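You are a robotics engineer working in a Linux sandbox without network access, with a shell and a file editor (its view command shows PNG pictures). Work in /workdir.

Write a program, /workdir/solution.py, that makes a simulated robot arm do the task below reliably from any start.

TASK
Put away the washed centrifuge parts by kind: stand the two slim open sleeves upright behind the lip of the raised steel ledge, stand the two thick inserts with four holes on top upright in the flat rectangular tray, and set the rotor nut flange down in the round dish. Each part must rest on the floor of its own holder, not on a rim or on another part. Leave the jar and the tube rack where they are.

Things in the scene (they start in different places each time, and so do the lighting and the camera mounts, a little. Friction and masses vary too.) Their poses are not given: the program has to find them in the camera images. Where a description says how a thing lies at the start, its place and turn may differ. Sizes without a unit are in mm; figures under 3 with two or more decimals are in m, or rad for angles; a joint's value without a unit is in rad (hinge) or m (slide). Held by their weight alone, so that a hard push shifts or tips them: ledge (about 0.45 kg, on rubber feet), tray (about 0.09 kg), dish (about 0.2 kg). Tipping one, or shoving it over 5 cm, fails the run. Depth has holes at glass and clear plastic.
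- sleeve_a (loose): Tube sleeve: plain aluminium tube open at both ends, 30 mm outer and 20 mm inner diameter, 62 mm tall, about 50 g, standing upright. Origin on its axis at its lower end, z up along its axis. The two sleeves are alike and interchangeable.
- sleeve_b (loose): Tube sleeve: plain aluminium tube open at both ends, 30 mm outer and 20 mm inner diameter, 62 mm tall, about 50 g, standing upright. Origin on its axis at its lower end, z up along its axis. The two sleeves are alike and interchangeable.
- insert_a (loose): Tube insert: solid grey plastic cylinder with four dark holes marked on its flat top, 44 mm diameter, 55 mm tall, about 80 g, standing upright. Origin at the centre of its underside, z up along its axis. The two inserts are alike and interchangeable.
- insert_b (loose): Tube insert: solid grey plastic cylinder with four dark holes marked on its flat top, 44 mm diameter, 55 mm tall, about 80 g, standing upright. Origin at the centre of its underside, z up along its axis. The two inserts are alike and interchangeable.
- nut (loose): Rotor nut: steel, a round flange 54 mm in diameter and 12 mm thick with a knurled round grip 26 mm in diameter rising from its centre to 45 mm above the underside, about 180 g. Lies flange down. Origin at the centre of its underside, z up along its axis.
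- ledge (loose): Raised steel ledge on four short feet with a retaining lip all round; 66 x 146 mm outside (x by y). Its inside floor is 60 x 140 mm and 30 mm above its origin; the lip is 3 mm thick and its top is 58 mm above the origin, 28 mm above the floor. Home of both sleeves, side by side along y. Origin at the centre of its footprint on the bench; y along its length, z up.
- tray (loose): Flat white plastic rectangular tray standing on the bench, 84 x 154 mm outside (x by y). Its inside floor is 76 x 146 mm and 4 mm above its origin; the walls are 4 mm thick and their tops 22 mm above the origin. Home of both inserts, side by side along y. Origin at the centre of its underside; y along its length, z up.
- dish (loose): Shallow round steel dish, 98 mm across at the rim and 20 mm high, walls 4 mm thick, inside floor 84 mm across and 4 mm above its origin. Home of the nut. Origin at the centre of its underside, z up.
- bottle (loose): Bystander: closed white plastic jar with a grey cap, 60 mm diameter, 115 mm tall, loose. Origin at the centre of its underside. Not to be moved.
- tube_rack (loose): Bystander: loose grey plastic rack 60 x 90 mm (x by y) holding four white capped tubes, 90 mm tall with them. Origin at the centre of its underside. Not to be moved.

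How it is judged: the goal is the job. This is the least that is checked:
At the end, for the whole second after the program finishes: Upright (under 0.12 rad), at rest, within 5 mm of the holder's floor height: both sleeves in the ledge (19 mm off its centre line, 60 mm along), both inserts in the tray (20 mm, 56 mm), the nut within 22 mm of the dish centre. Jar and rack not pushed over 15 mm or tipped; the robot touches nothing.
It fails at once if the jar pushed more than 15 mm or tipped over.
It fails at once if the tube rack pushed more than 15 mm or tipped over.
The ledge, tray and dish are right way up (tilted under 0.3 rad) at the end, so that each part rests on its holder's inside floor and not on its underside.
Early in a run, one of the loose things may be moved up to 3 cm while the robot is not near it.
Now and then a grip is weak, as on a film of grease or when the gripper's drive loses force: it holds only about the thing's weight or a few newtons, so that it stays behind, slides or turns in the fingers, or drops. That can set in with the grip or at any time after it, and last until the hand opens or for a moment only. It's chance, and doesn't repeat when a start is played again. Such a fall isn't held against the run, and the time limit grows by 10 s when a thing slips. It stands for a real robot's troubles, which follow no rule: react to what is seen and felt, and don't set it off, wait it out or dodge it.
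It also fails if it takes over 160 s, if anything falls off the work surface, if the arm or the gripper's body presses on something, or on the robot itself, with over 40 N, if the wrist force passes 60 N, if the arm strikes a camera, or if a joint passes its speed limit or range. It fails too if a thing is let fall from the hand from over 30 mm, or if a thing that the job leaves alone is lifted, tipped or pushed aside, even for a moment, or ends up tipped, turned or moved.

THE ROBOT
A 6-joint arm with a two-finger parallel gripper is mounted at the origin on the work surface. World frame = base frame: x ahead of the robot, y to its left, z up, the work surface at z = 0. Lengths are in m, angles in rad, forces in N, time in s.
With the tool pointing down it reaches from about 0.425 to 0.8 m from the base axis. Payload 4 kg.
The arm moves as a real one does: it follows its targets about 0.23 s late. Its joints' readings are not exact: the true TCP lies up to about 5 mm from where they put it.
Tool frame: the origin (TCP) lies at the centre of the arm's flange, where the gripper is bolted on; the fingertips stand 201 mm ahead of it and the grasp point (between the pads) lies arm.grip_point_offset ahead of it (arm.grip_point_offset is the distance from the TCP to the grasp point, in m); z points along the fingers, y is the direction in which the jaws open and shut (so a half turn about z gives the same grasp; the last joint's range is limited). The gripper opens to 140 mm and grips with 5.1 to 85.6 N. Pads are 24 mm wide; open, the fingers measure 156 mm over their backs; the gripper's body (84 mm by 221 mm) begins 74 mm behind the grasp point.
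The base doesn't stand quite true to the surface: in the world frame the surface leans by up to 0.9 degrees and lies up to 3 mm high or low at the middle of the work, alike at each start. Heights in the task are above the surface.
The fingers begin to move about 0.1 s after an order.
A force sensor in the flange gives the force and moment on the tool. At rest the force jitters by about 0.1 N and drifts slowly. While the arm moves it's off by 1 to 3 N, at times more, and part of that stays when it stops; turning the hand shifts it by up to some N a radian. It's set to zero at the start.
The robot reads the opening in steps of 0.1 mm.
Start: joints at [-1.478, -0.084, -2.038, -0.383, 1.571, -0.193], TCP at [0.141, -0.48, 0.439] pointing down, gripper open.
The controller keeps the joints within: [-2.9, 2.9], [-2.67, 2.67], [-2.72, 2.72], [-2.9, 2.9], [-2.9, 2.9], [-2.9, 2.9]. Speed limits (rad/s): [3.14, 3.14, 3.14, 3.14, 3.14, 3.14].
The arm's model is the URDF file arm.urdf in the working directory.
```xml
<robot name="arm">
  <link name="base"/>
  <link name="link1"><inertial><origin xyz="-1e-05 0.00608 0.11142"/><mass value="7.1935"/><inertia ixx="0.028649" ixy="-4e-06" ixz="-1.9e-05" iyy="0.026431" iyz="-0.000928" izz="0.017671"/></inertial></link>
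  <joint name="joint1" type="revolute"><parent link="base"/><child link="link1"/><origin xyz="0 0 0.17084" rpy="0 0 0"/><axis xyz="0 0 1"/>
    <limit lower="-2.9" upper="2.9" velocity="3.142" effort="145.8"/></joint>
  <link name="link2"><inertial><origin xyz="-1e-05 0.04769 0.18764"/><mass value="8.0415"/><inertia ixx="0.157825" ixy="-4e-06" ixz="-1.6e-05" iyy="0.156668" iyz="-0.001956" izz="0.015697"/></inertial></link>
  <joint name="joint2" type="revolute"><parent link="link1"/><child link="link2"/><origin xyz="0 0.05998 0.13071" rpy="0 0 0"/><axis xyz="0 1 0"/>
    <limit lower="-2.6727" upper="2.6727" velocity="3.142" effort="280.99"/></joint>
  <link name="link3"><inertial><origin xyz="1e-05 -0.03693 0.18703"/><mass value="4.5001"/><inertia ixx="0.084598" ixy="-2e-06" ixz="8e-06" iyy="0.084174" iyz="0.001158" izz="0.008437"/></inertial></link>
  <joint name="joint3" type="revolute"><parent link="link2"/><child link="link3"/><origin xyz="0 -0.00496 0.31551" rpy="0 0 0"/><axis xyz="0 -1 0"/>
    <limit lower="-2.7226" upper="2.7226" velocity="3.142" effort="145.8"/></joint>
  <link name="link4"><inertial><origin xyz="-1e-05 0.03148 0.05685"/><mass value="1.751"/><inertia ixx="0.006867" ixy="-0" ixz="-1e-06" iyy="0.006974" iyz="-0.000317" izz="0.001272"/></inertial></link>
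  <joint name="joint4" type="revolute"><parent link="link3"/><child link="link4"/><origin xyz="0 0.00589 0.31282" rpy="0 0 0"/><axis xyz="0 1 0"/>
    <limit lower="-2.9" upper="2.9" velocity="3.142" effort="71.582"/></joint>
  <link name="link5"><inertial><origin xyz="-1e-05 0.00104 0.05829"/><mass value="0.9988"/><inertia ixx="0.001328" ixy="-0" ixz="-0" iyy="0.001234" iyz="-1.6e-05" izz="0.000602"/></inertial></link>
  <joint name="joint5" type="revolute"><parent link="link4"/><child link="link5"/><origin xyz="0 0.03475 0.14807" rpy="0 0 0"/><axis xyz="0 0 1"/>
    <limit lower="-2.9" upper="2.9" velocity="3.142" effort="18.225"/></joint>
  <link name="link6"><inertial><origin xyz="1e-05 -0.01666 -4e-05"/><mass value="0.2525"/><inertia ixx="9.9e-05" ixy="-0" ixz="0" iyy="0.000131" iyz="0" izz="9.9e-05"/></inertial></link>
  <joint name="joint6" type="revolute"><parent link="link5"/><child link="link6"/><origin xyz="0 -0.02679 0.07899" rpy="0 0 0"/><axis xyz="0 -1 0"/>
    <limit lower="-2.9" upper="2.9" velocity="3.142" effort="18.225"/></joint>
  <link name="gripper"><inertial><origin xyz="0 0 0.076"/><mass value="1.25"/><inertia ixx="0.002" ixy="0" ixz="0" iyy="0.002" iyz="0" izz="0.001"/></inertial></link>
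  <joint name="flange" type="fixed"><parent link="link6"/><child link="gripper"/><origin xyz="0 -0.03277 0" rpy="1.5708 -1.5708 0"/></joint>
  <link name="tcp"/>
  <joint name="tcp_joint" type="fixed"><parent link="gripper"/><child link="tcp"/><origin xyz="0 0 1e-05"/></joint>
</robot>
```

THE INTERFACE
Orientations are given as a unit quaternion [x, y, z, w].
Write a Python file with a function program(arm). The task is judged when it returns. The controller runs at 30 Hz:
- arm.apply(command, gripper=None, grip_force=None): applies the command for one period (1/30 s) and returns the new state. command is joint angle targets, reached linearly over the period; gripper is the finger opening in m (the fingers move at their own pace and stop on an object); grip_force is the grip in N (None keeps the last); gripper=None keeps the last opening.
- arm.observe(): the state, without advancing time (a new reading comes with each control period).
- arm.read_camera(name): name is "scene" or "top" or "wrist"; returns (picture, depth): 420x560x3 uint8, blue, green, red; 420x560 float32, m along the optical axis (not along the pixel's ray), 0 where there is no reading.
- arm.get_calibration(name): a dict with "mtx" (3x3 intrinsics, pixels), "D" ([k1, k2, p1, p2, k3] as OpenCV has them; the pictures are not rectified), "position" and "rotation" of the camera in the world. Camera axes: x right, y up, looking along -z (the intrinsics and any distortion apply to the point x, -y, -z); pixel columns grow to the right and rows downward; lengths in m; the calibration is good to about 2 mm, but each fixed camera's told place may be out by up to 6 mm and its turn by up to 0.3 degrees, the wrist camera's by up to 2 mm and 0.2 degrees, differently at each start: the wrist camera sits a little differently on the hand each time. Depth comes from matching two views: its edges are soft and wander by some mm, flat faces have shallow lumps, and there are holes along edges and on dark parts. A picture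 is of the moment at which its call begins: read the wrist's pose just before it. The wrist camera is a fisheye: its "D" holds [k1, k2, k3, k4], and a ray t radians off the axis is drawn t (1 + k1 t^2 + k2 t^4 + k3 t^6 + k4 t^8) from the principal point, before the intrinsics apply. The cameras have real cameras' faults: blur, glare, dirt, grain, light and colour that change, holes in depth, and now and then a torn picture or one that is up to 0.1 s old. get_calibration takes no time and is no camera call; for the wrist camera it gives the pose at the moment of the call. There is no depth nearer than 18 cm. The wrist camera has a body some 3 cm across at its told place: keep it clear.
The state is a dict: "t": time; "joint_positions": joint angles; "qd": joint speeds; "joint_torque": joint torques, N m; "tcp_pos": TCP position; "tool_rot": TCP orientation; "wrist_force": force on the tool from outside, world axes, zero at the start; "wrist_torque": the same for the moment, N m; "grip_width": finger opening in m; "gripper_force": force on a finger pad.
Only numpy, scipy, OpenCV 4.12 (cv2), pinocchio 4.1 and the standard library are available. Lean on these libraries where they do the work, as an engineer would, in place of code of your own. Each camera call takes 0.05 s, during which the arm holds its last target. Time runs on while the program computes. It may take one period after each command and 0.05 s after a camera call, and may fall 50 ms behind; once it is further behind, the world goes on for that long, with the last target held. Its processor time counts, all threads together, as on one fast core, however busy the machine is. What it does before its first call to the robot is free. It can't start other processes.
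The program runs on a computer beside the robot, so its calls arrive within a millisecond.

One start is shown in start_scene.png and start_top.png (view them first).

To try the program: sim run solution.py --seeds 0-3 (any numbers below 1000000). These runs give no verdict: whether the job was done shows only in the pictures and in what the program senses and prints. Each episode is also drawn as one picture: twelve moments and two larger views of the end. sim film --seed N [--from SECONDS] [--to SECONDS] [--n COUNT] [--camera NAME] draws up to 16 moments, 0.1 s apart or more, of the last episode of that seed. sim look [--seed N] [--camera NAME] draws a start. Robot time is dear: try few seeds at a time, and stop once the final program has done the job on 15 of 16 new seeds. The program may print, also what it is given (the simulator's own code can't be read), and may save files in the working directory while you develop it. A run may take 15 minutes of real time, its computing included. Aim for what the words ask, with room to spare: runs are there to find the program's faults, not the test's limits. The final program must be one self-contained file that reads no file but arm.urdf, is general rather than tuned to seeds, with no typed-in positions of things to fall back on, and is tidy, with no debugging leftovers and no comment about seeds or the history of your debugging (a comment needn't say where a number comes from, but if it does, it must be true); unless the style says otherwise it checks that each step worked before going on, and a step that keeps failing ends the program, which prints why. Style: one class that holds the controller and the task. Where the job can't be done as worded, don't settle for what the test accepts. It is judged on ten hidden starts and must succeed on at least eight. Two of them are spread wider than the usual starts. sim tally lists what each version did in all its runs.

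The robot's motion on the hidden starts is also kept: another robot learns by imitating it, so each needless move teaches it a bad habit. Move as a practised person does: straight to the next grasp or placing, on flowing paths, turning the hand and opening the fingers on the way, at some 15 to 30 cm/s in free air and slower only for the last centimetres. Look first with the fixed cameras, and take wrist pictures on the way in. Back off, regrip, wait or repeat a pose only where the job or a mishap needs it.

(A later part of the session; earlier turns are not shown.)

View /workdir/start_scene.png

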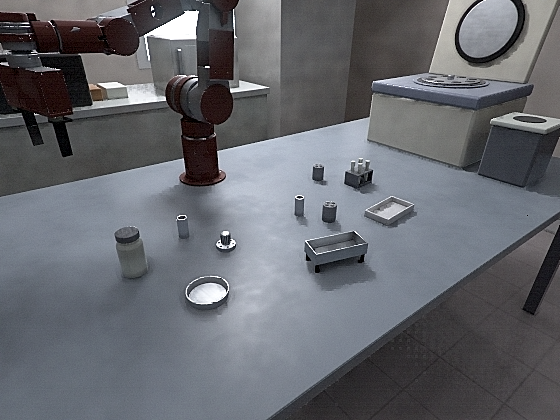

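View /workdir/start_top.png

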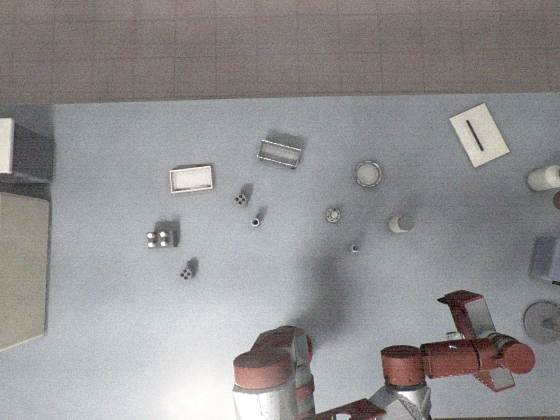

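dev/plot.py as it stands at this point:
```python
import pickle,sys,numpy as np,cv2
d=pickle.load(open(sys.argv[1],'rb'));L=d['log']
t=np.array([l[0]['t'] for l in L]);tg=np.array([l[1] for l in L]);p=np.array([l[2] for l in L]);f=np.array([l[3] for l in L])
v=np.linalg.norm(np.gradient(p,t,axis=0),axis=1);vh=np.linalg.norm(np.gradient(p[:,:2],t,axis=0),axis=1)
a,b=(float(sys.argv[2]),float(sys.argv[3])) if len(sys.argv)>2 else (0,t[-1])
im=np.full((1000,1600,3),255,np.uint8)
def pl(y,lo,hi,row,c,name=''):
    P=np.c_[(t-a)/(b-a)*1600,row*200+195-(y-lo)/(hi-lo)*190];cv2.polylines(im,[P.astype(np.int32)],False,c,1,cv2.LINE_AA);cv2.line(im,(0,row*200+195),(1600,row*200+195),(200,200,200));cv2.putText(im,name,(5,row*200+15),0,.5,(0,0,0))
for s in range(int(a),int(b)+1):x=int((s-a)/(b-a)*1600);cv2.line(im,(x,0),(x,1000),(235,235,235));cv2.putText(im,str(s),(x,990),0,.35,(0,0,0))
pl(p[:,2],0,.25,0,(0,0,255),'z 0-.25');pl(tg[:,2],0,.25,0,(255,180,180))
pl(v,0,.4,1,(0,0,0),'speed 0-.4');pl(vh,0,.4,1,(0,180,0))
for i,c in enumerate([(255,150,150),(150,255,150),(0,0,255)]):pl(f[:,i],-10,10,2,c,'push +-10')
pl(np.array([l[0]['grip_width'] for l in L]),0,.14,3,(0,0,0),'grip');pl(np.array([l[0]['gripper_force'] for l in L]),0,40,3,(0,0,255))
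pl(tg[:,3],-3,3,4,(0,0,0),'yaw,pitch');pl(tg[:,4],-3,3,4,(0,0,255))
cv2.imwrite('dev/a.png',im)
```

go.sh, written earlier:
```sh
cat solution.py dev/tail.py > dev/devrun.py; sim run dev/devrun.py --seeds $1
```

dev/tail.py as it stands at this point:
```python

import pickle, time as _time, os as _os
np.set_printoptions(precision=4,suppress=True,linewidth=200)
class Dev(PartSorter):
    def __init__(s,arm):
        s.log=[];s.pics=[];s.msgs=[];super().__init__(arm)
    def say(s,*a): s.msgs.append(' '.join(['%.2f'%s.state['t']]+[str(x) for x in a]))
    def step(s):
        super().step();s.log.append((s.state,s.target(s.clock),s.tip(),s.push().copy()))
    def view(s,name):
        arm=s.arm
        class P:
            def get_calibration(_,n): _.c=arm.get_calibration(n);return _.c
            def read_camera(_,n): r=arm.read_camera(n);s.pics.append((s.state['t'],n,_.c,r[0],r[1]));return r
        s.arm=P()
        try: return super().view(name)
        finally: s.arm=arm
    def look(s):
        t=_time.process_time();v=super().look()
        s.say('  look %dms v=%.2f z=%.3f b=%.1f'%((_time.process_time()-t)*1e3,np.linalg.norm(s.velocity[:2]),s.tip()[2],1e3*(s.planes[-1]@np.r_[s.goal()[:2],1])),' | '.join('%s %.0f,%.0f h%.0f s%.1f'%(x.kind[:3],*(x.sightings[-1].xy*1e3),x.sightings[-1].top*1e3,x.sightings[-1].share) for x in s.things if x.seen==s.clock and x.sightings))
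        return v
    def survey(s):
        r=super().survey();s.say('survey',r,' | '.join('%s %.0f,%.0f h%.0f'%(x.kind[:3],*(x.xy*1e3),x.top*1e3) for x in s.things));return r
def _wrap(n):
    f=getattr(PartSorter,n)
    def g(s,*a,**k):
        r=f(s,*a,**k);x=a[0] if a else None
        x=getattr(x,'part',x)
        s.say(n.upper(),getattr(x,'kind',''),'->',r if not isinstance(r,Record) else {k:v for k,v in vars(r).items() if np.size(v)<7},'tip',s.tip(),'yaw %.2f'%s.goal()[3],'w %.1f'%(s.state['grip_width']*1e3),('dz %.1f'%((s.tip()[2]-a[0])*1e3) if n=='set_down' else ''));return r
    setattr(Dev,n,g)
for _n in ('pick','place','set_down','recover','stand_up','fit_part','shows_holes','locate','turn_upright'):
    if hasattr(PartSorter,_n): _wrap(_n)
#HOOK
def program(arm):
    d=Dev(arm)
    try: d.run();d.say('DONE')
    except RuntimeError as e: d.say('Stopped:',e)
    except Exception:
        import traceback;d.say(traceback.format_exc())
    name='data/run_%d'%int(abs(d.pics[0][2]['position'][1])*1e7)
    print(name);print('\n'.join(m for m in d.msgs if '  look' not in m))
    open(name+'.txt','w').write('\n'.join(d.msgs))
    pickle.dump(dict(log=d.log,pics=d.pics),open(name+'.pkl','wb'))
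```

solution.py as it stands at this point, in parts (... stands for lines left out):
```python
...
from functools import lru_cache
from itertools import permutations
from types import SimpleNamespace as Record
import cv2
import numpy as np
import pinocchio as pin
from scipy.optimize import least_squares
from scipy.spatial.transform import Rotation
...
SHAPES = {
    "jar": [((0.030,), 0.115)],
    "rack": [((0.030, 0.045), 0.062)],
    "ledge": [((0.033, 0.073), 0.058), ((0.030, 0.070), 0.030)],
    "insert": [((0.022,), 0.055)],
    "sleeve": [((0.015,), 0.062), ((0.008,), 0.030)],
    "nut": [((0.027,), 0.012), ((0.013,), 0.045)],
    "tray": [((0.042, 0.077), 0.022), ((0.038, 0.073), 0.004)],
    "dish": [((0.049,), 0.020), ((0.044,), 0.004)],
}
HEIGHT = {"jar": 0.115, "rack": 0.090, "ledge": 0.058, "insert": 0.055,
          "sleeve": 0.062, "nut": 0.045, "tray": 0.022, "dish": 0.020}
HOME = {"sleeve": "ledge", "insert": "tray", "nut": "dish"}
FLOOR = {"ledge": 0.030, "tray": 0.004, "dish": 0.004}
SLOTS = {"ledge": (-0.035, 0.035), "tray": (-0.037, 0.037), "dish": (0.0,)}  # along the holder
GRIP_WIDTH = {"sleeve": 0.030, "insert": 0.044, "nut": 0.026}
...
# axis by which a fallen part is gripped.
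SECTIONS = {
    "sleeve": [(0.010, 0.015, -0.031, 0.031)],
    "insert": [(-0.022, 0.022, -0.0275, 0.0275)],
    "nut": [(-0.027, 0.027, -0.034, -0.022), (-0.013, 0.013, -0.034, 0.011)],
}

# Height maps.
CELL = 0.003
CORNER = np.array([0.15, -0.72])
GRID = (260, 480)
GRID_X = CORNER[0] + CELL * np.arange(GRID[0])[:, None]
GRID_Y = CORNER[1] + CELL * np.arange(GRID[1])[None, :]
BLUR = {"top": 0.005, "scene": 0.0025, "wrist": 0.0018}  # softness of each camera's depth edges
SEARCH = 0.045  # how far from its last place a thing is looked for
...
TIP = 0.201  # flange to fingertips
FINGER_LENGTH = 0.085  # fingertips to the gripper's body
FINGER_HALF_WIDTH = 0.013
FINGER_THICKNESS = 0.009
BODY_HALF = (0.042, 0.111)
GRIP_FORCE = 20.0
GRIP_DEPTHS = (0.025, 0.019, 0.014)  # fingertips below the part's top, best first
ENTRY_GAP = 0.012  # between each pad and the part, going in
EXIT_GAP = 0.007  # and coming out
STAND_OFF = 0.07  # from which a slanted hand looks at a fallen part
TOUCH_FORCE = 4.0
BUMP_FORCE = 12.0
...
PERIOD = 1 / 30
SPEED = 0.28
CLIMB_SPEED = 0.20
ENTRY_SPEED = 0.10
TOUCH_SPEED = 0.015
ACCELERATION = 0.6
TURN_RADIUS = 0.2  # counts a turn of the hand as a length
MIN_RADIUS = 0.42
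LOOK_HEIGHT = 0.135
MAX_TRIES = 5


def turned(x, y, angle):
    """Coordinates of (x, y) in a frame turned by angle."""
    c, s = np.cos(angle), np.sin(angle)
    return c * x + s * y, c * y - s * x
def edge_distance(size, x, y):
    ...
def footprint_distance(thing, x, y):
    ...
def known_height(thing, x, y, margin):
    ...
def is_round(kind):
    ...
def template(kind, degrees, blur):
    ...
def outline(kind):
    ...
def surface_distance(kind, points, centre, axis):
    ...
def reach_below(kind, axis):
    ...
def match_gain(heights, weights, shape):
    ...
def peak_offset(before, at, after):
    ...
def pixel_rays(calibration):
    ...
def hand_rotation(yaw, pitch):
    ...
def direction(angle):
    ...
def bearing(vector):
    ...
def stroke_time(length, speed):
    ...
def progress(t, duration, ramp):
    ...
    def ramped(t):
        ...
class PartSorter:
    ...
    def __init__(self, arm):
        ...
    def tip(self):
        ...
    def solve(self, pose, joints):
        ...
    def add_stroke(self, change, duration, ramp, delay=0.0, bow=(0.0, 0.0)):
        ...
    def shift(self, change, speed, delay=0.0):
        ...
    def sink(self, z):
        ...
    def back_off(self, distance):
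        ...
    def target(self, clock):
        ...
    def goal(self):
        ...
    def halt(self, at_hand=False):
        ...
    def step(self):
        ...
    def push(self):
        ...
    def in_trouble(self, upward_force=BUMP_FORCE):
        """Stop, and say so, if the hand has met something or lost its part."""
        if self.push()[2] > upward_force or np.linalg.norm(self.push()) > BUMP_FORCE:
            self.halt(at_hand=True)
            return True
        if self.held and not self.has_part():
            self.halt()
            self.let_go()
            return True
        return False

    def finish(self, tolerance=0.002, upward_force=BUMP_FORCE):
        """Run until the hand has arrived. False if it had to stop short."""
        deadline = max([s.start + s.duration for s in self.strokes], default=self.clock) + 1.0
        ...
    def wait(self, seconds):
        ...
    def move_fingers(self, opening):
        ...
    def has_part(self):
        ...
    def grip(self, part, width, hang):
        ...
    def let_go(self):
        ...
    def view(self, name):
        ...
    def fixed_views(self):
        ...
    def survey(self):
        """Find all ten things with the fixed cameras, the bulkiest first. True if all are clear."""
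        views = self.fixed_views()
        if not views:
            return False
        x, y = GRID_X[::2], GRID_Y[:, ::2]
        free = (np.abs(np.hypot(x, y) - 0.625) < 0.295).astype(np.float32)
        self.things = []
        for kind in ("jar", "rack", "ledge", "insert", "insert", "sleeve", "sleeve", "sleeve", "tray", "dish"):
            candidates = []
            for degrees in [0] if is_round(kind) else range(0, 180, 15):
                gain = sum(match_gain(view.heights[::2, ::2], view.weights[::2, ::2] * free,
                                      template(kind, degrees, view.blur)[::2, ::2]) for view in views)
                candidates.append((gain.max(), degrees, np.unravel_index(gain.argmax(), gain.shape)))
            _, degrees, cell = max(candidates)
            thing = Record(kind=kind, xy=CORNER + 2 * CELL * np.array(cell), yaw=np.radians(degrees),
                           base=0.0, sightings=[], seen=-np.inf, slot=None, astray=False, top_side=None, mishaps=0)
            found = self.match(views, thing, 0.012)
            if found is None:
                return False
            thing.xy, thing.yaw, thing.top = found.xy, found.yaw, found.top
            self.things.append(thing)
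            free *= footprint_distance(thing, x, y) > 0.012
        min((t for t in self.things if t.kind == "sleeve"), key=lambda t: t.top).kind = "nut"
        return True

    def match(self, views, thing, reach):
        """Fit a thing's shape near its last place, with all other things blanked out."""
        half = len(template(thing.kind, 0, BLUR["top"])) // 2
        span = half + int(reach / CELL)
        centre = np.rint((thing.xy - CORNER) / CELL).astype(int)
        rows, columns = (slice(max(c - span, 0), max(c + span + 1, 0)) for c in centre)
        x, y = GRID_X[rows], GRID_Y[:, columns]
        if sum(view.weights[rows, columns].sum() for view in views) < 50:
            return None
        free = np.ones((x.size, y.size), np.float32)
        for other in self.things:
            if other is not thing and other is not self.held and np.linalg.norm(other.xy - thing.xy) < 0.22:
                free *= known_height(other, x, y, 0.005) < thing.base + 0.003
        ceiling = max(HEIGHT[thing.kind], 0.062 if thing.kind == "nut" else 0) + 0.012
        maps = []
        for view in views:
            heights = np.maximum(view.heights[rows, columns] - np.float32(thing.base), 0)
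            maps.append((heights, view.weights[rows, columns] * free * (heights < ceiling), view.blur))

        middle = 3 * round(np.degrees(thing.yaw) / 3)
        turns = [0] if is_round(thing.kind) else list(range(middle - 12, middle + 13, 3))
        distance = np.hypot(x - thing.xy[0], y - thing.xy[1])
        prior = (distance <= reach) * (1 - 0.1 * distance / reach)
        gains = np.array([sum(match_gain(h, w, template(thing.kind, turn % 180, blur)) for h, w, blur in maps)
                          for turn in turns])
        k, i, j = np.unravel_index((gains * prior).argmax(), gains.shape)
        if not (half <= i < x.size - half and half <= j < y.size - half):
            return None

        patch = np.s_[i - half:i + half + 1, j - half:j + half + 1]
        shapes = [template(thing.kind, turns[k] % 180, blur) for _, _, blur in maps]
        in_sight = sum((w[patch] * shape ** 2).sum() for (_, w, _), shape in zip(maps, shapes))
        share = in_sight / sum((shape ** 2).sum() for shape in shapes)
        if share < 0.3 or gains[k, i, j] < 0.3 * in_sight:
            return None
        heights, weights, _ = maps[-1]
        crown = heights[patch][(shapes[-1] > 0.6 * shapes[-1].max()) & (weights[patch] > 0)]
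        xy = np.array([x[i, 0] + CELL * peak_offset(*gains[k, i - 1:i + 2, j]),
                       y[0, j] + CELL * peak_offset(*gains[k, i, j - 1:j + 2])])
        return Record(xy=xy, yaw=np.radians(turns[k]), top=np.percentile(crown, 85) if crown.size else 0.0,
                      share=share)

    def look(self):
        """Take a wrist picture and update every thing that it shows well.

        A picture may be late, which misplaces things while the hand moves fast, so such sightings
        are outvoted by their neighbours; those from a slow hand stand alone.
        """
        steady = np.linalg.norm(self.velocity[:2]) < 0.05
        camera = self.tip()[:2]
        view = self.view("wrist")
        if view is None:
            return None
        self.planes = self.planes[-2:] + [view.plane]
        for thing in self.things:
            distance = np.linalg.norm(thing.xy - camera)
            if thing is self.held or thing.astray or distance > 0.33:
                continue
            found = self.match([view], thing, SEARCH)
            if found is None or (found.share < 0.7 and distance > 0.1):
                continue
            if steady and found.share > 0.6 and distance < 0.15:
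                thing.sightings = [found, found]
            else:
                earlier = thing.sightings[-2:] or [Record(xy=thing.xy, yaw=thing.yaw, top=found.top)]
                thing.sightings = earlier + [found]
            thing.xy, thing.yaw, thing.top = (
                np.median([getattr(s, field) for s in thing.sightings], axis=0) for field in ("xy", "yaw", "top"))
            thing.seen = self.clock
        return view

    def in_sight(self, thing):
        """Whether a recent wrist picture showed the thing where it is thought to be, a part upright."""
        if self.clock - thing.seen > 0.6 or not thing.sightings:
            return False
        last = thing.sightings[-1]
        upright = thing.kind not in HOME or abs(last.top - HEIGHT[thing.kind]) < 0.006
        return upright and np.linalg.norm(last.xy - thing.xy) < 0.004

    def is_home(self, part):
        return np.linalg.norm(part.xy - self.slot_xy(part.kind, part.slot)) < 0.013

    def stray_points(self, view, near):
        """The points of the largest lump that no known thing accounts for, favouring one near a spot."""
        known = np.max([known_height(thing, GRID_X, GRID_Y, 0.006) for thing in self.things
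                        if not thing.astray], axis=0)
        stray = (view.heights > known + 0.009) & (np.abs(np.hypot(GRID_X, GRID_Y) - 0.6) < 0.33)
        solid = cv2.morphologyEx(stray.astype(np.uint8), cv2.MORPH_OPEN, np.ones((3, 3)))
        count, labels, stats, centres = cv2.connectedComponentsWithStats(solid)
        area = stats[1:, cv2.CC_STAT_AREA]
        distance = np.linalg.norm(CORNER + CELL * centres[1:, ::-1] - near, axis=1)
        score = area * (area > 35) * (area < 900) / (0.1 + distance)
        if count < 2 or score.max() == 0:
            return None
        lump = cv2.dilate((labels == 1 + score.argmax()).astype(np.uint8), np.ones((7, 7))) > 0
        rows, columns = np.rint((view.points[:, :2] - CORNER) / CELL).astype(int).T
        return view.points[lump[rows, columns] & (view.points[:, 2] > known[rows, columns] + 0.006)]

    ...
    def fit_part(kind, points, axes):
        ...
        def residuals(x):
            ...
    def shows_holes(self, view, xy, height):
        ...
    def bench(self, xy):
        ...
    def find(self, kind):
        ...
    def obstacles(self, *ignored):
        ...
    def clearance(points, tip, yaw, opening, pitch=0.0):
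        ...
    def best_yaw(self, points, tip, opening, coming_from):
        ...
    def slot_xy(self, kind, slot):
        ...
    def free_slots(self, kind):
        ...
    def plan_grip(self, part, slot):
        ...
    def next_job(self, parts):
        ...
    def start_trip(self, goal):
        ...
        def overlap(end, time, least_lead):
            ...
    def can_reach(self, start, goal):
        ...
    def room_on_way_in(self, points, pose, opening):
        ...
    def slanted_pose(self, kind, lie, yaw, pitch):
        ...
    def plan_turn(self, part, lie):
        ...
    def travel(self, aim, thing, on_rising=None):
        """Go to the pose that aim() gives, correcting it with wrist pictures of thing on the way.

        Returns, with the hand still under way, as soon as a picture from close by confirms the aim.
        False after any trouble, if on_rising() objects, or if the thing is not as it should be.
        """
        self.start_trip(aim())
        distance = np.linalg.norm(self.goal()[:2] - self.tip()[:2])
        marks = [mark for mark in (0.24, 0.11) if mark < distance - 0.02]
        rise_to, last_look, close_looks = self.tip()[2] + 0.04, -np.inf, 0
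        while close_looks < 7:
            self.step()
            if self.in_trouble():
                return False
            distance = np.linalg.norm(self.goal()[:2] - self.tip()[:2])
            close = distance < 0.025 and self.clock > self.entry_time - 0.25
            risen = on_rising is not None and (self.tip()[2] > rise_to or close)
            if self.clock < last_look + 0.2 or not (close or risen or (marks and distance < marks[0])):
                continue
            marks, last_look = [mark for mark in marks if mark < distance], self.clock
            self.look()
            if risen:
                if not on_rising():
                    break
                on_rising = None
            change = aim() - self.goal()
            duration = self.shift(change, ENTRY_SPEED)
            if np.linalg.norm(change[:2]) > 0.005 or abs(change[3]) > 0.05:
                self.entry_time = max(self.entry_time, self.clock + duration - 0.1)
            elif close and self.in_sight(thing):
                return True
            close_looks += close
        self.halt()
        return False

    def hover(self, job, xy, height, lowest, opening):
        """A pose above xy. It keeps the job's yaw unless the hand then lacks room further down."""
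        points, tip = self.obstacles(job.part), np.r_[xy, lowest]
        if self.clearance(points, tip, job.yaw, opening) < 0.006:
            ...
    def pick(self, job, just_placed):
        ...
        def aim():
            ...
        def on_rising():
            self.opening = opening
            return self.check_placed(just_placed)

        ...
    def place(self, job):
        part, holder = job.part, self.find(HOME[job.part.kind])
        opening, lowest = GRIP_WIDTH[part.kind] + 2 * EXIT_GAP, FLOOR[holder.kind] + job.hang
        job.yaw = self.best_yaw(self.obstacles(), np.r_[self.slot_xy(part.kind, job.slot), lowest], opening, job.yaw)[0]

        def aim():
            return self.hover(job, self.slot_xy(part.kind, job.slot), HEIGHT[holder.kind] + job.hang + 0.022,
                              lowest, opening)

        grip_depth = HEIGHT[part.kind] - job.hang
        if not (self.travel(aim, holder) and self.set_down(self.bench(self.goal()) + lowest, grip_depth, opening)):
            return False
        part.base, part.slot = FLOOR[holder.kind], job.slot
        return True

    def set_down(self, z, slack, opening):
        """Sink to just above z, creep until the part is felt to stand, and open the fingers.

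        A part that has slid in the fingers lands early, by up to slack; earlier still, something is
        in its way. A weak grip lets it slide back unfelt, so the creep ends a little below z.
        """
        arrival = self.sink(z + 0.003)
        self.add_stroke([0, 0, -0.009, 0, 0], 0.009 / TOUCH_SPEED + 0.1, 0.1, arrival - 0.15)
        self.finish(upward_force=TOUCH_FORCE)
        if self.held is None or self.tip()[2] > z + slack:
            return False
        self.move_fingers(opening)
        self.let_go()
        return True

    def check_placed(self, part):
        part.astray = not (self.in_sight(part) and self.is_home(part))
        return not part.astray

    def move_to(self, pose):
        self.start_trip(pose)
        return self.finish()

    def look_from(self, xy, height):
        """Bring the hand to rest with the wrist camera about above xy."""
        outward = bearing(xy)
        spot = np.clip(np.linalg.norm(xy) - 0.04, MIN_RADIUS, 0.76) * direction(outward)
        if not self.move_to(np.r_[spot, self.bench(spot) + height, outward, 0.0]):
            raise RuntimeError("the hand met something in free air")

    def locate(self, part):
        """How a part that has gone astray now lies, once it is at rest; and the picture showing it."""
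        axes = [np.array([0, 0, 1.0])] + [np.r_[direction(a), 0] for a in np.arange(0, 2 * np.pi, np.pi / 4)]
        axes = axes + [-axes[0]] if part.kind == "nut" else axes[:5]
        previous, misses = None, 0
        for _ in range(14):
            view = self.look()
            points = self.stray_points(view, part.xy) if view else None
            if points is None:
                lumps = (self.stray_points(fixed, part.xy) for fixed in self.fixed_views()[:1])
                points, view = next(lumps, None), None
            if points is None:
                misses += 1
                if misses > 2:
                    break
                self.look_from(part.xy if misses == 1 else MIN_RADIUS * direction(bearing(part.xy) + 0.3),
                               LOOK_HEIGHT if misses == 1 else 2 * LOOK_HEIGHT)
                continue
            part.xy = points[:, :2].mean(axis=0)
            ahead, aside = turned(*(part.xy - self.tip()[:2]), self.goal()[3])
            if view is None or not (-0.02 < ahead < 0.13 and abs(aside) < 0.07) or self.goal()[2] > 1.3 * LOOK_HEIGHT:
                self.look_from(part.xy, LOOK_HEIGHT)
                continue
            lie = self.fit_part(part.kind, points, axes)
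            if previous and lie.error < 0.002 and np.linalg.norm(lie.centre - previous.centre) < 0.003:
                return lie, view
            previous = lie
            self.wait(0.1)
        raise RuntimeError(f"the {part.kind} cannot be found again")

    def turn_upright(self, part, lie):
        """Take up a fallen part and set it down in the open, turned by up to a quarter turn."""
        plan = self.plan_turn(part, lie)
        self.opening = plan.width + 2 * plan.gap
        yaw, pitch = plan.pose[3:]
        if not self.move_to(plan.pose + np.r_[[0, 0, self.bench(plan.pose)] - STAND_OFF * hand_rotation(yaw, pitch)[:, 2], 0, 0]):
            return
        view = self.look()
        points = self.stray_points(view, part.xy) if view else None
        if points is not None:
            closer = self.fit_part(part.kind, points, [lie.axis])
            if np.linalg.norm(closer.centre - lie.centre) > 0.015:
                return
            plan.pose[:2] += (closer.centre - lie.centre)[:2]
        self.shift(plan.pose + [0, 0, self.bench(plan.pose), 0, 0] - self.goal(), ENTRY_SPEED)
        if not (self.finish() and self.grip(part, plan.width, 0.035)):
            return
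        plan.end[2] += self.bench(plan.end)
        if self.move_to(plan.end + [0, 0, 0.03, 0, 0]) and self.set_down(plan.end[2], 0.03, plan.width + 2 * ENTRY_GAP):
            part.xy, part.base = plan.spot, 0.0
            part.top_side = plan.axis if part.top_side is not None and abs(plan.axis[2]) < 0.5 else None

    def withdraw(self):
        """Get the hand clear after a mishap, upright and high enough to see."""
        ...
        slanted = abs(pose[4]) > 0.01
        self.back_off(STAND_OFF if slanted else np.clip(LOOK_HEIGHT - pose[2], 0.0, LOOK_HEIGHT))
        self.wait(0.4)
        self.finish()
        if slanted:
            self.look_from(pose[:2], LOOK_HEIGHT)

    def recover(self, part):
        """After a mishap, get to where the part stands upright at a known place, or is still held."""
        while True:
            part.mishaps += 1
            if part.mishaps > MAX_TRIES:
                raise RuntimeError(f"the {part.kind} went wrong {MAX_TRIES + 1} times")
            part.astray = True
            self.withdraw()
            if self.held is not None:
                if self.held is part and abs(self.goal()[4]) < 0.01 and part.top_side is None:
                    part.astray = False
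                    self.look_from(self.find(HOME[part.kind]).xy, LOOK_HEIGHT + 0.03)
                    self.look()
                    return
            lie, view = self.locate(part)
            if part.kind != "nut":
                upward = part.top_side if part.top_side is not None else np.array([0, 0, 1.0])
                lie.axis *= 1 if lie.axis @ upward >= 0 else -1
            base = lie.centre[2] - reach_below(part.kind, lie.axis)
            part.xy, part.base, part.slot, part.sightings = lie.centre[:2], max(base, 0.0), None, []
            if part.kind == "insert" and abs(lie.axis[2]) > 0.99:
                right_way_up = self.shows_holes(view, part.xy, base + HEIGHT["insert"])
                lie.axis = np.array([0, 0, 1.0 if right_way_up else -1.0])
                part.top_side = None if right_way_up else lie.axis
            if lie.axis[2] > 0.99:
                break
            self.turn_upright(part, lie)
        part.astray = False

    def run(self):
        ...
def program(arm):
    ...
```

```bash
cd /workdir; cat > dev/edit2.py <<'E'
s=open('solution.py').read()
def rep(a,b):
    global s
    assert s.count(a)==1,(s.count(a),a)
    s=s.replace(a,b)
rep('''            self.halt()
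            self.let_go()
            return True
''','''            self.halt()
            self.held.astray = True
            self.let_go()
            for thing in self.things:  # the falling part may have hit one that is already home
                if thing.slot is not None and np.linalg.norm(thing.xy - self.tip()[:2]) < 0.12:
                    thing.unchecked = True
            return True
''')
rep('''                           base=0.0, sightings=[], seen=-np.inf, slot=None, astray=False, top_side=None, mishaps=0)''',
'''                           base=0.0,  # height of what it stands on
                           sightings=[], seen=-np.inf,  # by the wrist camera
                           slot=None,  # a part's place in its holder, once it is there
                           unchecked=False,  # home, but not yet seen to stand there
                           astray=False,  # not known to stand upright at xy
                           top_side=None,  # where the holes of a fallen insert face, if that is known
                           mishaps=0)''')
rep('''            if other is not thing and other is not self.held and np.linalg.norm(other.xy - thing.xy) < 0.22:
''','''            absent = other is thing or other is self.held or other.astray
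            if not absent and np.linalg.norm(other.xy - thing.xy) < 0.22:
''')
rep('''            thing.seen = self.clock
''','''            thing.seen = self.clock
            if thing.unchecked and self.in_sight(thing) and self.is_home(thing, thing.slot):
                thing.unchecked = False
''')
rep('''    def is_home(self, part):
        return np.linalg.norm(part.xy - self.slot_xy(part.kind, part.slot)) < 0.013
''','''    def is_home(self, part, slot):
        on_floor = abs(part.base - FLOOR[HOME[part.kind]]) < 0.004
        return on_floor and np.linalg.norm(part.xy - self.slot_xy(part.kind, slot)) < 0.012
''')
rep('''known_height(thing, GRID_X, GRID_Y, 0.006) for thing in self.things
                        if not thing.astray], axis=0)
        stray = (view.heights > known + 0.009) & (''','''known_height(thing, GRID_X, GRID_Y, 3.3 * view.blur) for thing in self.things
                        if not thing.astray], axis=0)
        stray = (view.heights > known + 0.004 + 2.8 * view.blur) & (''')
rep('''favouring one near a spot."""
''','''favouring one near a spot."""
        if view is None:
            return None
''')
rep('''            view = self.look()
            points = self.stray_points(view, part.xy) if view else None
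            if points is None:
                lumps = (self.stray_points(fixed, part.xy) for fixed in self.fixed_views()[:1])
                points, view = next(lumps, None), None
''','''            view = self.look()
            points = self.stray_points(view, part.xy)
            if points is None:
                points, view = self.stray_points(self.view("top"), part.xy), None
''')
rep('''        view = self.look()
        points = self.stray_points(view, part.xy) if view else None
        if points is not None:''','''        points = self.stray_points(self.look(), part.xy)
        if points is not None:''')
rep("return self.check_placed(just_placed)","return not just_placed.unchecked")
rep("part.base, part.slot = FLOOR[holder.kind], job.slot","part.base, part.slot, part.unchecked = FLOOR[holder.kind], job.slot, True")
rep('''    def check_placed(self, part):
        part.astray = not (self.in_sight(part) and self.is_home(part))
        return not part.astray

''','')
rep('''        if not self.move_to(np.r_[spot, self.bench(spot) + height, outward, 0.0]):
            raise RuntimeError("the hand met something in free air")
''','''        self.move_to(np.r_[spot, self.bench(spot) + height, outward, 0.0])
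''')
rep('''< 0.5 else None
''','''< 0.5 else None
        elif self.held:
            raise RuntimeError(f"the hand met something while turning the {part.kind}")
''')
s=s[:s.index("    def recover(")]+'''    def correct_kind(self, part):
        """Swap labels if the wrist camera shows that the survey took a sleeve for the nut or back."""
        other_kind = {"sleeve": "nut", "nut": "sleeve"}.get(part.kind)
        others = [thing for thing in self.things if thing.kind == other_kind and thing.slot is None]
        if others and part.sightings and part.base == 0 and abs(part.top - HEIGHT[other_kind]) < 0.004:
            other = min(others, key=lambda thing: abs(thing.top - HEIGHT[part.kind]))
            if abs(other.top - HEIGHT[other_kind]) > 0.003:
                part.kind, other.kind = other.kind, part.kind

    def recover(self, part):
        """One round of putting a mishap right: find the part and, if it has fallen over, turn it."""
        part.mishaps += 1
        if part.mishaps > MAX_TRIES:
            raise RuntimeError(f"the {part.kind} is still not in place after {MAX_TRIES} recoveries")
        self.correct_kind(part)
        part.astray, part.unchecked, part.slot = True, False, None
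        self.withdraw()
        if self.held:  # the way or the holder was not as expected
            part.astray = False
            self.look_from(self.find(HOME[part.kind]).xy, LOOK_HEIGHT + 0.03)
            self.look()
            return

        lie, view = self.locate(part)
        if part.kind != "nut" and lie.axis @ (UP if part.top_side is None else part.top_side) < 0:
            lie.axis = -lie.axis
        part.xy, part.sightings = lie.centre[:2], []
        part.base = max(lie.centre[2] - reach_below(part.kind, lie.axis), 0.0)
        if part.kind == "insert" and abs(lie.axis[2]) > UPRIGHT:
            right_way_up = self.shows_holes(view, part.xy, part.base + HEIGHT["insert"])
            lie.axis, part.top_side = (UP, None) if right_way_up else (-UP, -UP)
        if lie.axis[2] < UPRIGHT:
            self.turn_upright(part, lie)
            return
        part.base = max(lie.centre[2] - reach_below(part.kind, UP), 0.0)
        part.slot = next((slot for slot in self.free_slots(part.kind) if self.is_home(part, slot)), None)
        part.astray = False

    def run(self):
        if not any(self.survey() for _ in range(MAX_TRIES)):
            raise RuntimeError("the fixed cameras do not show all the parts and holders")
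        parts, just_placed = [thing for thing in self.things if thing.kind in HOME], None
        while True:
            doubtful = [p for p in parts if p.astray] + [p for p in parts if p.unchecked and p is not just_placed]
            waiting = [p for p in parts if p.slot is None]
            if doubtful and (self.held is None or self.held.astray):
                self.recover(self.held or doubtful[0])
            elif waiting:
                job = self.next_job([self.held] if self.held else waiting)
                if (self.held or self.pick(job, just_placed)) and self.place(job):
                    just_placed = job.part
                    continue
                job.part.astray = not (just_placed and just_placed.unchecked)
            elif just_placed:
                self.back_off(0.06)
                self.finish(tolerance=0.01)
                self.look()
            else:
                return
            just_placed = None


def program(arm):
    try:
        PartSorter(arm).run()
    except RuntimeError as reason:
        print("Stopped:", reason)
'''
rep('''        opening, lowest = GRIP_WIDTH[part.kind] + 2 * EXIT_GAP, FLOOR[holder.kind] + job.hang''','''        opening, lowest = GRIP_WIDTH[part.kind] + 2 * EXIT_GAP, FLOOR[holder.kind] + self.hang''')
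rep("HEIGHT[holder.kind] + job.hang + 0.022","HEIGHT[holder.kind] + self.hang + 0.022")
rep("HEIGHT[part.kind] - job.hang","HEIGHT[part.kind] - self.hang")
rep("[np.array([0, 0, 1.0])] + [np.r_","[UP] + [np.r_")
rep("axes + [-axes[0]]","axes + [-UP]")
rep("\n# Height maps.","UP = np.array([0.0, 0.0, 1.0])\nUPRIGHT = np.cos(0.1)\n\n# Height maps.")
rep("MAX_TRIES = 5","MAX_TRIES = 6")
open('solution.py','w').write(s)
E
python3 dev/edit2.py && sed -i "s/for _n in ('pick','place','set_down','recover','stand_up','fit_part','shows_holes','locate','turn_upright')/for _n in ('pick','place','set_down','recover','fit_part','shows_holes','look_from','plan_turn','turn_upright')/" dev/tail.py
python3 - <<'E'
s=open('/workdir/dev/tail.py').read()
s=s.replace("        s.say(n.upper()","        if n in('pick','set_down') and r is True and not VERBOSE: n_='  look '+n\n        else: n_=n.upper()\n        s.say(n_").replace("class Dev","VERBOSE=False\nclass Dev")
s=s.replace("    name='data/run_","    F=np.array([(l[0]['t'],l[0]['gripper_force'],l[0]['grip_width']) for l in d.log]);w=(F[:,1]>0)&(F[:,1]<15)\n    w=w[2:]&w[1:-1]&w[:-2]\n    if w.any(): d.say('low pad force at',F[2:][w][[0,-1]].tolist())\n    name='data/run_")
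s=s.replace("'->',r if","'->',r if")
open('/workdir/dev/tail.py','w').write(s)
E
sh dev/go.sh 2-5
```

```text
seed 2: ran (33.46 s, 0.49 s of it while the program computed)
  peaks (forces smoothed over 0.04 s; joint_speed as a share of its limit): {'wrist_N': 9.24, 'joint_speed': 0.31}
  printed:
    data/run_113032
    0.06 survey True jar 472,-423 h118 | rac 490,472 h69 | led 562,-164 h48 | ins 338,-304 h56 | ins 433,-53 h57 | sle 452,57 h57 | sle 403,191 h53 | nut 327,324 h31 | tra 633,214 h16 | dis 668,-93 h14
    6.97 PLACE insert -> True tip [0.6161 0.1738 0.0338] yaw -0.33 w 56.2 
    13.11 PLACE sleeve -> True tip [ 0.5474 -0.1339  0.0667] yaw -0.06 w 42.1 
    18.64 PLACE insert -> True tip [0.636  0.2444 0.0335] yaw 0.11 w 56.2 
    25.66 PLACE nut -> True tip [ 0.6628 -0.0988  0.0243] yaw 0.11 w 38.3 
    31.44 PLACE sleeve -> True tip [ 0.5654 -0.1992  0.0666] yaw -0.08 w 42.3 
    32.11 DONE
seed 3: ran (30.32 s, 0.64 s of it while the program computed)
  peaks (forces smoothed over 0.04 s; joint_speed as a share of its limit): {'wrist_N': 9.04, 'joint_speed': 0.35}
  printed:
    data/run_54922
    0.07 survey True jar 465,450 h112 | rac 466,-457 h81 | led 715,9 h50 | ins 444,200 h51 | ins 363,268 h47 | sle 312,-347 h58 | nut 419,-89 h41 | sle 467,97 h56 | tra 527,275 h16 | dis 565,-235 h15
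    6.66 PLACE sleeve -> True tip [ 0.7147 -0.0235  0.0672] yaw -0.56 w 42.4 
    12.46 PLACE insert -> True tip [0.5221 0.3142 0.0338] yaw -0.25 w 56.2 
    17.27 PLACE insert -> True tip [0.5301 0.2395 0.0351] yaw 0.34 w 56.2 
    22.54 PLACE sleeve -> True tip [0.7113 0.045  0.0677] yaw 0.15 w 42.4 
    28.18 PLACE nut -> True tip [ 0.5671 -0.2355  0.0259] yaw -0.22 w 38.3 
    28.84 DONE
seed 4: ran (32.56 s, 0.57 s of it while the program computed)
  peaks (forces smoothed over 0.04 s; joint_speed as a share of its limit): {'wrist_N': 8.25, 'joint_speed': 0.36}
  printed:
    data/run_187604
    0.07 survey True jar 480,453 h113 | rac 446,-432 h81 | led 612,-276 h50 | ins 369,-270 h55 | ins 428,-23 h55 | sle 424,229 h55 | nut 559,-52 h39 | sle 379,262 h54 | tra 617,155 h16 | dis 681,-106 h14
    6.72 PLACE insert -> True tip [0.6196 0.1176 0.034 ] yaw -0.42 w 56.4 
    13.28 PLACE sleeve -> True tip [ 0.6056 -0.2241  0.0684] yaw -0.18 w 42.4 
    18.03 PLACE nut -> True tip [ 0.6876 -0.1076  0.025 ] yaw -0.15 w 38.3 
    23.68 PLACE insert -> True tip [0.6203 0.1916 0.0341] yaw 0.04 w 56.2 
    30.48 PLACE sleeve -> True tip [ 0.606  -0.2939  0.0674] yaw -0.01 w 42.3 
    31.15 DONE
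seed 5: ran (31.18 s, 0.52 s of it while the program computed)
  peaks (forces smoothed over 0.04 s; joint_speed as a share of its limit): {'wrist_N': 9.95, 'joint_speed': 0.35}
  printed:
    data/run_61508
    0.05 survey True jar 500,-441 h115 | rac 500,432 h67 | led 662,-242 h50 | ins 428,-107 h55 | ins 485,-47 h57 | sle 467,-290 h58 | nut 510,43 h40 | sle 428,175 h47 | tra 683,119 h16 | dis 557,282 h14
    6.10 PLACE sleeve -> True tip [ 0.6692 -0.2754  0.0658] yaw -0.65 w 42.2 
    12.25 PLACE insert -> True tip [0.6917 0.0673 0.0335] yaw -0.14 w 56.2 
    17.60 PLACE nut -> True tip [0.5566 0.2796 0.0215] yaw 0.21 w 38.3 
    23.57 PLACE sleeve -> True tip [ 0.6545 -0.2089  0.0658] yaw -0.05 w 42.3 
    29.17 PLACE insert -> True tip [0.7143 0.1378 0.0326] yaw 0.02 w 56.4 
    29.83 DONE
seed 2 drawn, picture: /workdir/pics/film_39_2.png
seed 3 drawn, picture: /workdir/pics/film_39_3.png
seed 4 drawn, picture: /workdir/pics/film_39_4.png
seed 5 drawn, picture: /workdir/pics/film_39_5.png
4 run
```

```bash
cd /workdir; python3 dev/plot.py data/run_187604.pkl 0 20; cat data/run_61508.txt | cut -c1-220 | head -40
```

View /workdir/dev/a.png

```text
0.05 survey True jar 500,-441 h115 | rac 500,432 h67 | led 662,-242 h50 | ins 428,-107 h55 | ins 485,-47 h57 | sle 467,-290 h58 | nut 510,43 h40 | sle 428,175 h47 | tra 683,119 h16 | dis 557,282 h14
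1.52   look 22ms v=0.27 z=0.218 b=-0.6 jar 499,-440 h116 s0.9 | sle 467,-289 h59 s0.9
2.00   look 36ms v=0.28 z=0.164 b=-0.7 jar 499,-441 h116 s1.0 | led 661,-241 h52 s0.9 | sle 467,-288 h60 s0.9
2.35   look 37ms v=0.18 z=0.125 b=-0.6 led 661,-240 h53 s1.0 | sle 465,-288 h61 s0.9
3.47   look pick sleeve -> True tip [ 0.4675 -0.2883  0.0374] yaw -0.91 w 28.9 
4.47   look 33ms v=0.26 z=0.135 b=-0.0 jar 498,-443 h116 s1.0 | led 662,-241 h51 s1.0
4.85   look 32ms v=0.15 z=0.144 b=0.3 jar 500,-442 h116 s0.9 | led 664,-243 h50 s0.6
6.10   look set_down  -> True tip [ 0.6692 -0.2754  0.0658] yaw -0.65 w 42.2 dz -1.2
6.10 PLACE sleeve -> True tip [ 0.6692 -0.2754  0.0658] yaw -0.65 w 42.2 
6.70   look 35ms v=0.02 z=0.106 b=0.2 led 662,-244 h51 s0.4 | sle 669,-277 h62 s0.9
7.05   look 35ms v=0.25 z=0.124 b=-0.0 jar 500,-441 h116 s1.0 | led 662,-244 h51 s0.8 | sle 671,-277 h62 s1.0
7.53   look 38ms v=0.28 z=0.127 b=-0.6 led 663,-243 h55 s0.8 | sle 672,-278 h62 s1.0
7.92   look 40ms v=0.14 z=0.123 b=-0.9 led 662,-244 h54 s0.8 | ins 425,-107 h56 s1.0 | ins 484,-45 h56 s1.0 | nut 509,42 h45 s0.9
9.17   look pick insert -> True tip [ 0.4277 -0.1072  0.0304] yaw -0.42 w 43.6 
10.30   look 51ms v=0.26 z=0.123 b=-1.0 led 663,-242 h53 s0.8 | nut 509,42 h45 s1.0 | tra 703,103 h21 s1.0
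10.78   look 54ms v=0.28 z=0.121 b=-0.6 led 661,-243 h53 s0.8 | sle 671,-279 h61 s0.9 | tra 703,102 h21 s1.0
11.13   look 49ms v=0.18 z=0.115 b=-0.2 led 662,-243 h54 s0.8 | tra 703,102 h21 s0.8
12.25   look set_down  -> True tip [0.6917 0.0673 0.0335] yaw -0.14 w 56.2 dz 0.1
12.25 PLACE insert -> True tip [0.6917 0.0673 0.0335] yaw -0.14 w 56.2 
12.85   look 48ms v=0.05 z=0.078 b=0.3 led 663,-243 h54 s0.7 | ins 690,66 h56 s1.0 | tra 703,102 h22 s0.8
13.23   look 55ms v=0.27 z=0.095 b=-0.3 led 662,-244 h53 s0.8 | ins 692,68 h56 s1.0 | tra 703,102 h21 s0.9
13.58   look 55ms v=0.18 z=0.097 b=-0.8 led 663,-242 h50 s0.8 | ins 692,67 h56 s1.0 | nut 509,42 h45 s1.0 | tra 703,103 h21 s0.9 | dis 556,280 h18 s1.0
14.77   look pick nut -> True tip [0.5099 0.0425 0.0209] yaw -0.00 w 25.4 
16.07   look 47ms v=0.27 z=0.113 b=-1.7 rac 500,432 h85 s0.8 | ins 691,66 h56 s1.0 | tra 704,102 h21 s0.9 | dis 557,280 h19 s1.0
16.42   look 50ms v=0.17 z=0.108 b=-1.6 rac 501,433 h86 s0.8 | ins 692,66 h56 s1.0 | tra 705,102 h21 s0.8 | dis 557,279 h19 s0.6
17.60   look set_down  -> True tip [0.5566 0.2796 0.0215] yaw 0.21 w 38.3 dz -0.9
17.60 PLACE nut -> True tip [0.5566 0.2796 0.0215] yaw 0.21 w 38.3 
18.17   look 50ms v=0.04 z=0.064 b=-0.9 nut 559,279 h46 s1.0 | tra 705,102 h22 s0.8 | dis 557,279 h19 s0.7
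18.52   look 54ms v=0.26 z=0.108 b=-1.3 rac 500,432 h88 s0.9 | ins 692,66 h56 s1.0 | nut 559,279 h46 s1.0 | tra 704,102 h21 s0.8 | dis 557,279 h19 s0.9
18.87   look 52ms v=0.18 z=0.112 b=-1.7 rac 500,432 h86 s0.8 | ins 691,67 h56 s1.0 | ins 485,-45 h56 s1.0 | nut 559,280 h46 s1.0 | sle 424,175 h61 s0.9 | tra 704,102 h21 s0.8 | dis 558,280 h19 s0.9
20.05   look pick sleeve -> True tip [0.4266 0.1753 0.0369] yaw 0.30 w 29.8 
21.48   look 58ms v=0.28 z=0.167 b=-0.4 led 663,-243 h48 s0.8 | ins 691,67 h56 s1.0 | sle 671,-278 h61 s0.9 | nut 558,279 h45 s0.9 | tra 704,104 h20 s0.9 | dis 556,281 h18 s0.8
21.93   look 54ms v=0.28 z=0.166 b=-0.2 led 662,-243 h50 s0.8 | ins 690,67 h56 s1.0 | sle 671,-279 h61 s1.0 | tra 703,104 h20 s0.9
22.28   look 56ms v=0.18 z=0.161 b=0.1 led 662,-245 h52 s0.8 | ins 690,66 h56 s1.0 | sle 671,-278 h61 s1.0 | tra 703,104 h20 s0.8
23.57   look set_down  -> True tip [ 0.6545 -0.2089  0.0658] yaw -0.05 w 42.3 dz -1.0
23.57 PLACE sleeve -> True tip [ 0.6545 -0.2089  0.0658] yaw -0.05 w 42.3 
24.13   look 51ms v=0.02 z=0.107 b=0.1 led 663,-244 h56 s0.7 | ins 691,65 h56 s0.9 | sle 670,-278 h62 s0.9 | sle 654,-211 h62 s0.9 | tra 703,103 h21 s0.8
24.75   look 53ms v=0.28 z=0.126 b=-0.5 ins 690,66 h56 s1.0 | sle 672,-278 h62 s1.0 | sle 654,-212 h62 s0.9 | tra 703,103 h20 s0.9
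25.10   look 51ms v=0.16 z=0.123 b=-0.8 ins 691,66 h56 s1.0 | ins 484,-45 h56 s1.0 | sle 671,-278 h61 s1.0 | sle 656,-213 h62 s0.9 | tra 703,103 h21 s0.9
26.32   look pick insert -> True tip [ 0.4848 -0.0452  0.0307] yaw -0.09 w 43.6
```

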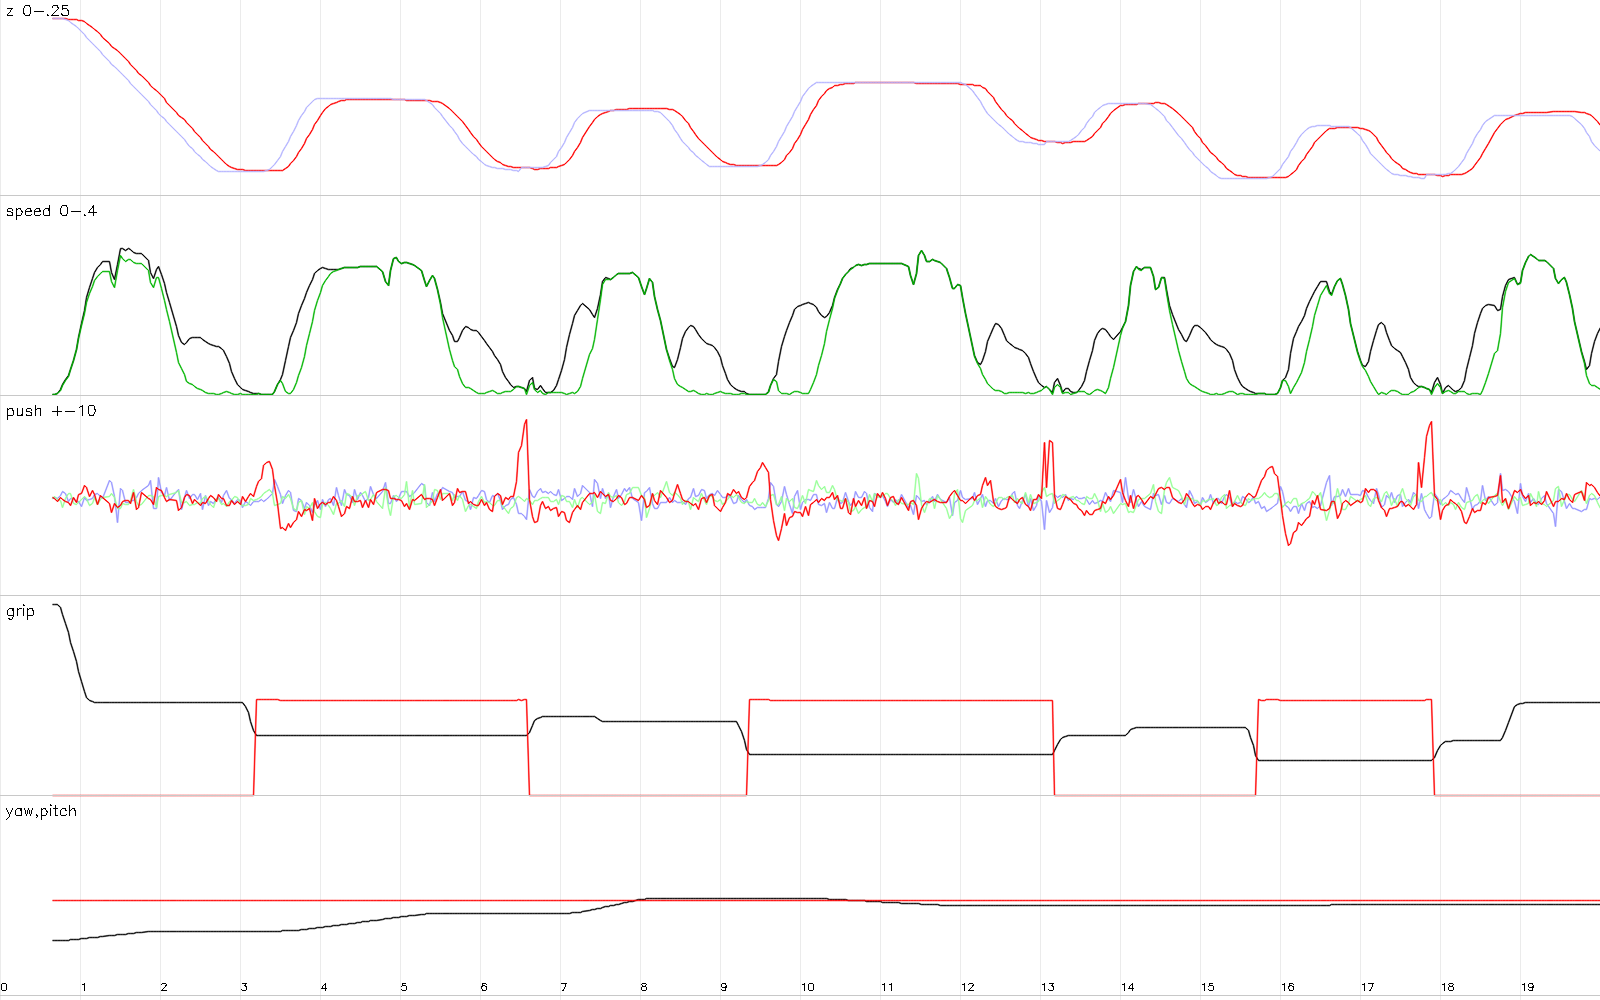

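```bash
cd /workdir; python3 - <<'E'
s=open('solution.py').read()
a='''        self.finish(upward_force=TOUCH_FORCE)
'''
b='''        self.finish(upward_force=TOUCH_FORCE)
        if self.held and z + 0.005 < self.tip()[2] < z + slack:  # early: make sure that it does stand
            self.wait(0.2)
            self.shift([0, 0, z - 0.006 - self.goal()[2], 0, 0], 2 * TOUCH_SPEED)
            self.finish(upward_force=TOUCH_FORCE)
'''
assert a in s
open('solution.py','w').write(s.replace(a,b))
E
cat > dev/hook_drop.py <<'E'
_step=Dev.step
def _dstep(s):
    if not hasattr(s,'dropped'): s.dropped=set();s.force_open=0
    h=s.held
    if h is not None and h.kind in KINDS and h.kind not in s.dropped and abs(s.goal()[4])<.01 and WHEN(s):
        s.dropped.add(h.kind);s.force_open=5;s.say('INJECT drop',h.kind,s.tip())
    if s.force_open:
        s.force_open-=1;o=s.opening;s.opening=s.held_width+.003;_step(s);s.opening=o
    else:_step(s)
Dev.step=_dstep
E
cat > dev/goh.sh <<'E'
python3 - "$2" "$3" <<'P'
import sys
t=open('dev/tail.py').read().replace('#HOOK',open(sys.argv[1]).read()+'\n'+sys.argv[2])
open('dev/faultrun.py','w').write(open('solution.py').read()+t)
P
sim run dev/faultrun.py --seeds $1 | cut -c1-330
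E
sh dev/goh.sh 10-11 dev/hook_drop.py "KINDS=('sleeve','insert','nut');WHEN=lambda s:np.linalg.norm(s.velocity[:2])>.2"
```

```text
seed 10: ran (8.62 s, 0.49 s of it while the program computed)
  peaks (forces smoothed over 0.04 s; joint_speed as a share of its limit): {'wrist_N': 3.05, 'joint_speed': 0.33}
  printed:
    data/run_153551
    0.07 survey True jar 550,-524 h116 | rac 459,436 h65 | led 633,221 h49 | ins 445,100 h61 | ins 433,-273 h57 | sle 502,299 h58 | sle 433,-31 h59 | nut 525,-31 h39 | tra 651,-244 h19 | dis 703,14 h15
    4.14 INJECT drop insert [ 0.4693 -0.2744  0.0916]
    4.53 PLACE insert -> False tip [ 0.5671 -0.2786  0.1039] yaw -0.70 w 29.9 
    7.28 LOOK_FROM  -> None tip [ 0.4789 -0.3031  0.1376] yaw -0.56 w 58.0 
    7.28 Traceback (most recent call last):
      File "/workdir/dev/faultrun.py", line 1064, in program
        try: d.run();d.say('DONE')
             ~~~~~^^
      File "/workdir/dev/faultrun.py", line 994, in run
        self.recover(self.held or doubtful[0])
        ~~~~~~~~~~~~^^^^^^^^^^^^^^^^^^^^^^^^^^
      File "/workdir/dev/faultrun.py", line 1042, in g
        r=f(s,*a,**k);x=a[0] if a else None
      File "/workdir/dev/faultrun.py", line 971, in recover
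        lie, view = self.locate(part)
                    ~~~~~~~~~~~^^^^^^
      File "/workdir/dev/faultrun.py", line 906, in locate
        lie = self.fit_part(part.kind, points, axes)
      File "/workdir/dev/faultrun.py", line 1042, in g
        r=f(s,*a,**k);x=a[0] if a else None
    TypeError: PartSorter.fit_part() takes 3 positional arguments but 4 were given
seed 11: ran (6.24 s, 0.47 s of it while the program computed)
  peaks (forces smoothed over 0.04 s; joint_speed as a share of its limit): {'wrist_N': 2.56, 'joint_speed': 0.26}
  printed:
    data/run_137799
    0.07 survey True jar 431,-476 h115 | rac 483,391 h69 | led 606,351 h50 | ins 564,95 h54 | ins 434,-131 h56 | sle 366,-324 h60 | sle 542,-34 h57 | nut 383,318 h34 | tra 615,-298 h19 | dis 694,53 h14
    3.83 INJECT drop sleeve [ 0.3821 -0.2815  0.1136]
    4.16 PLACE sleeve -> False tip [ 0.4105 -0.2003  0.1474] yaw -0.80 w 25.4 
    4.89 Traceback (most recent call last):
      File "/workdir/dev/faultrun.py", line 1064, in program
        try: d.run();d.say('DONE')
             ~~~~~^^
      File "/workdir/dev/faultrun.py", line 994, in run
        self.recover(self.held or doubtful[0])
        ~~~~~~~~~~~~^^^^^^^^^^^^^^^^^^^^^^^^^^
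      File "/workdir/dev/faultrun.py", line 1042, in g
        r=f(s,*a,**k);x=a[0] if a else None
      File "/workdir/dev/faultrun.py", line 971, in recover
        lie, view = self.locate(part)
                    ~~~~~~~~~~~^^^^^^
      File "/workdir/dev/faultrun.py", line 906, in locate
        lie = self.fit_part(part.kind, points, axes)
      File "/workdir/dev/faultrun.py", line 1042, in g
        r=f(s,*a,**k);x=a[0] if a else None
    TypeError: PartSorter.fit_part() takes 3 positional arguments but 4 were given
seed 10 drawn, picture: /workdir/pics/film_41_10.png
seed 11 drawn, picture: /workdir/pics/film_41_11.png
2 run
```

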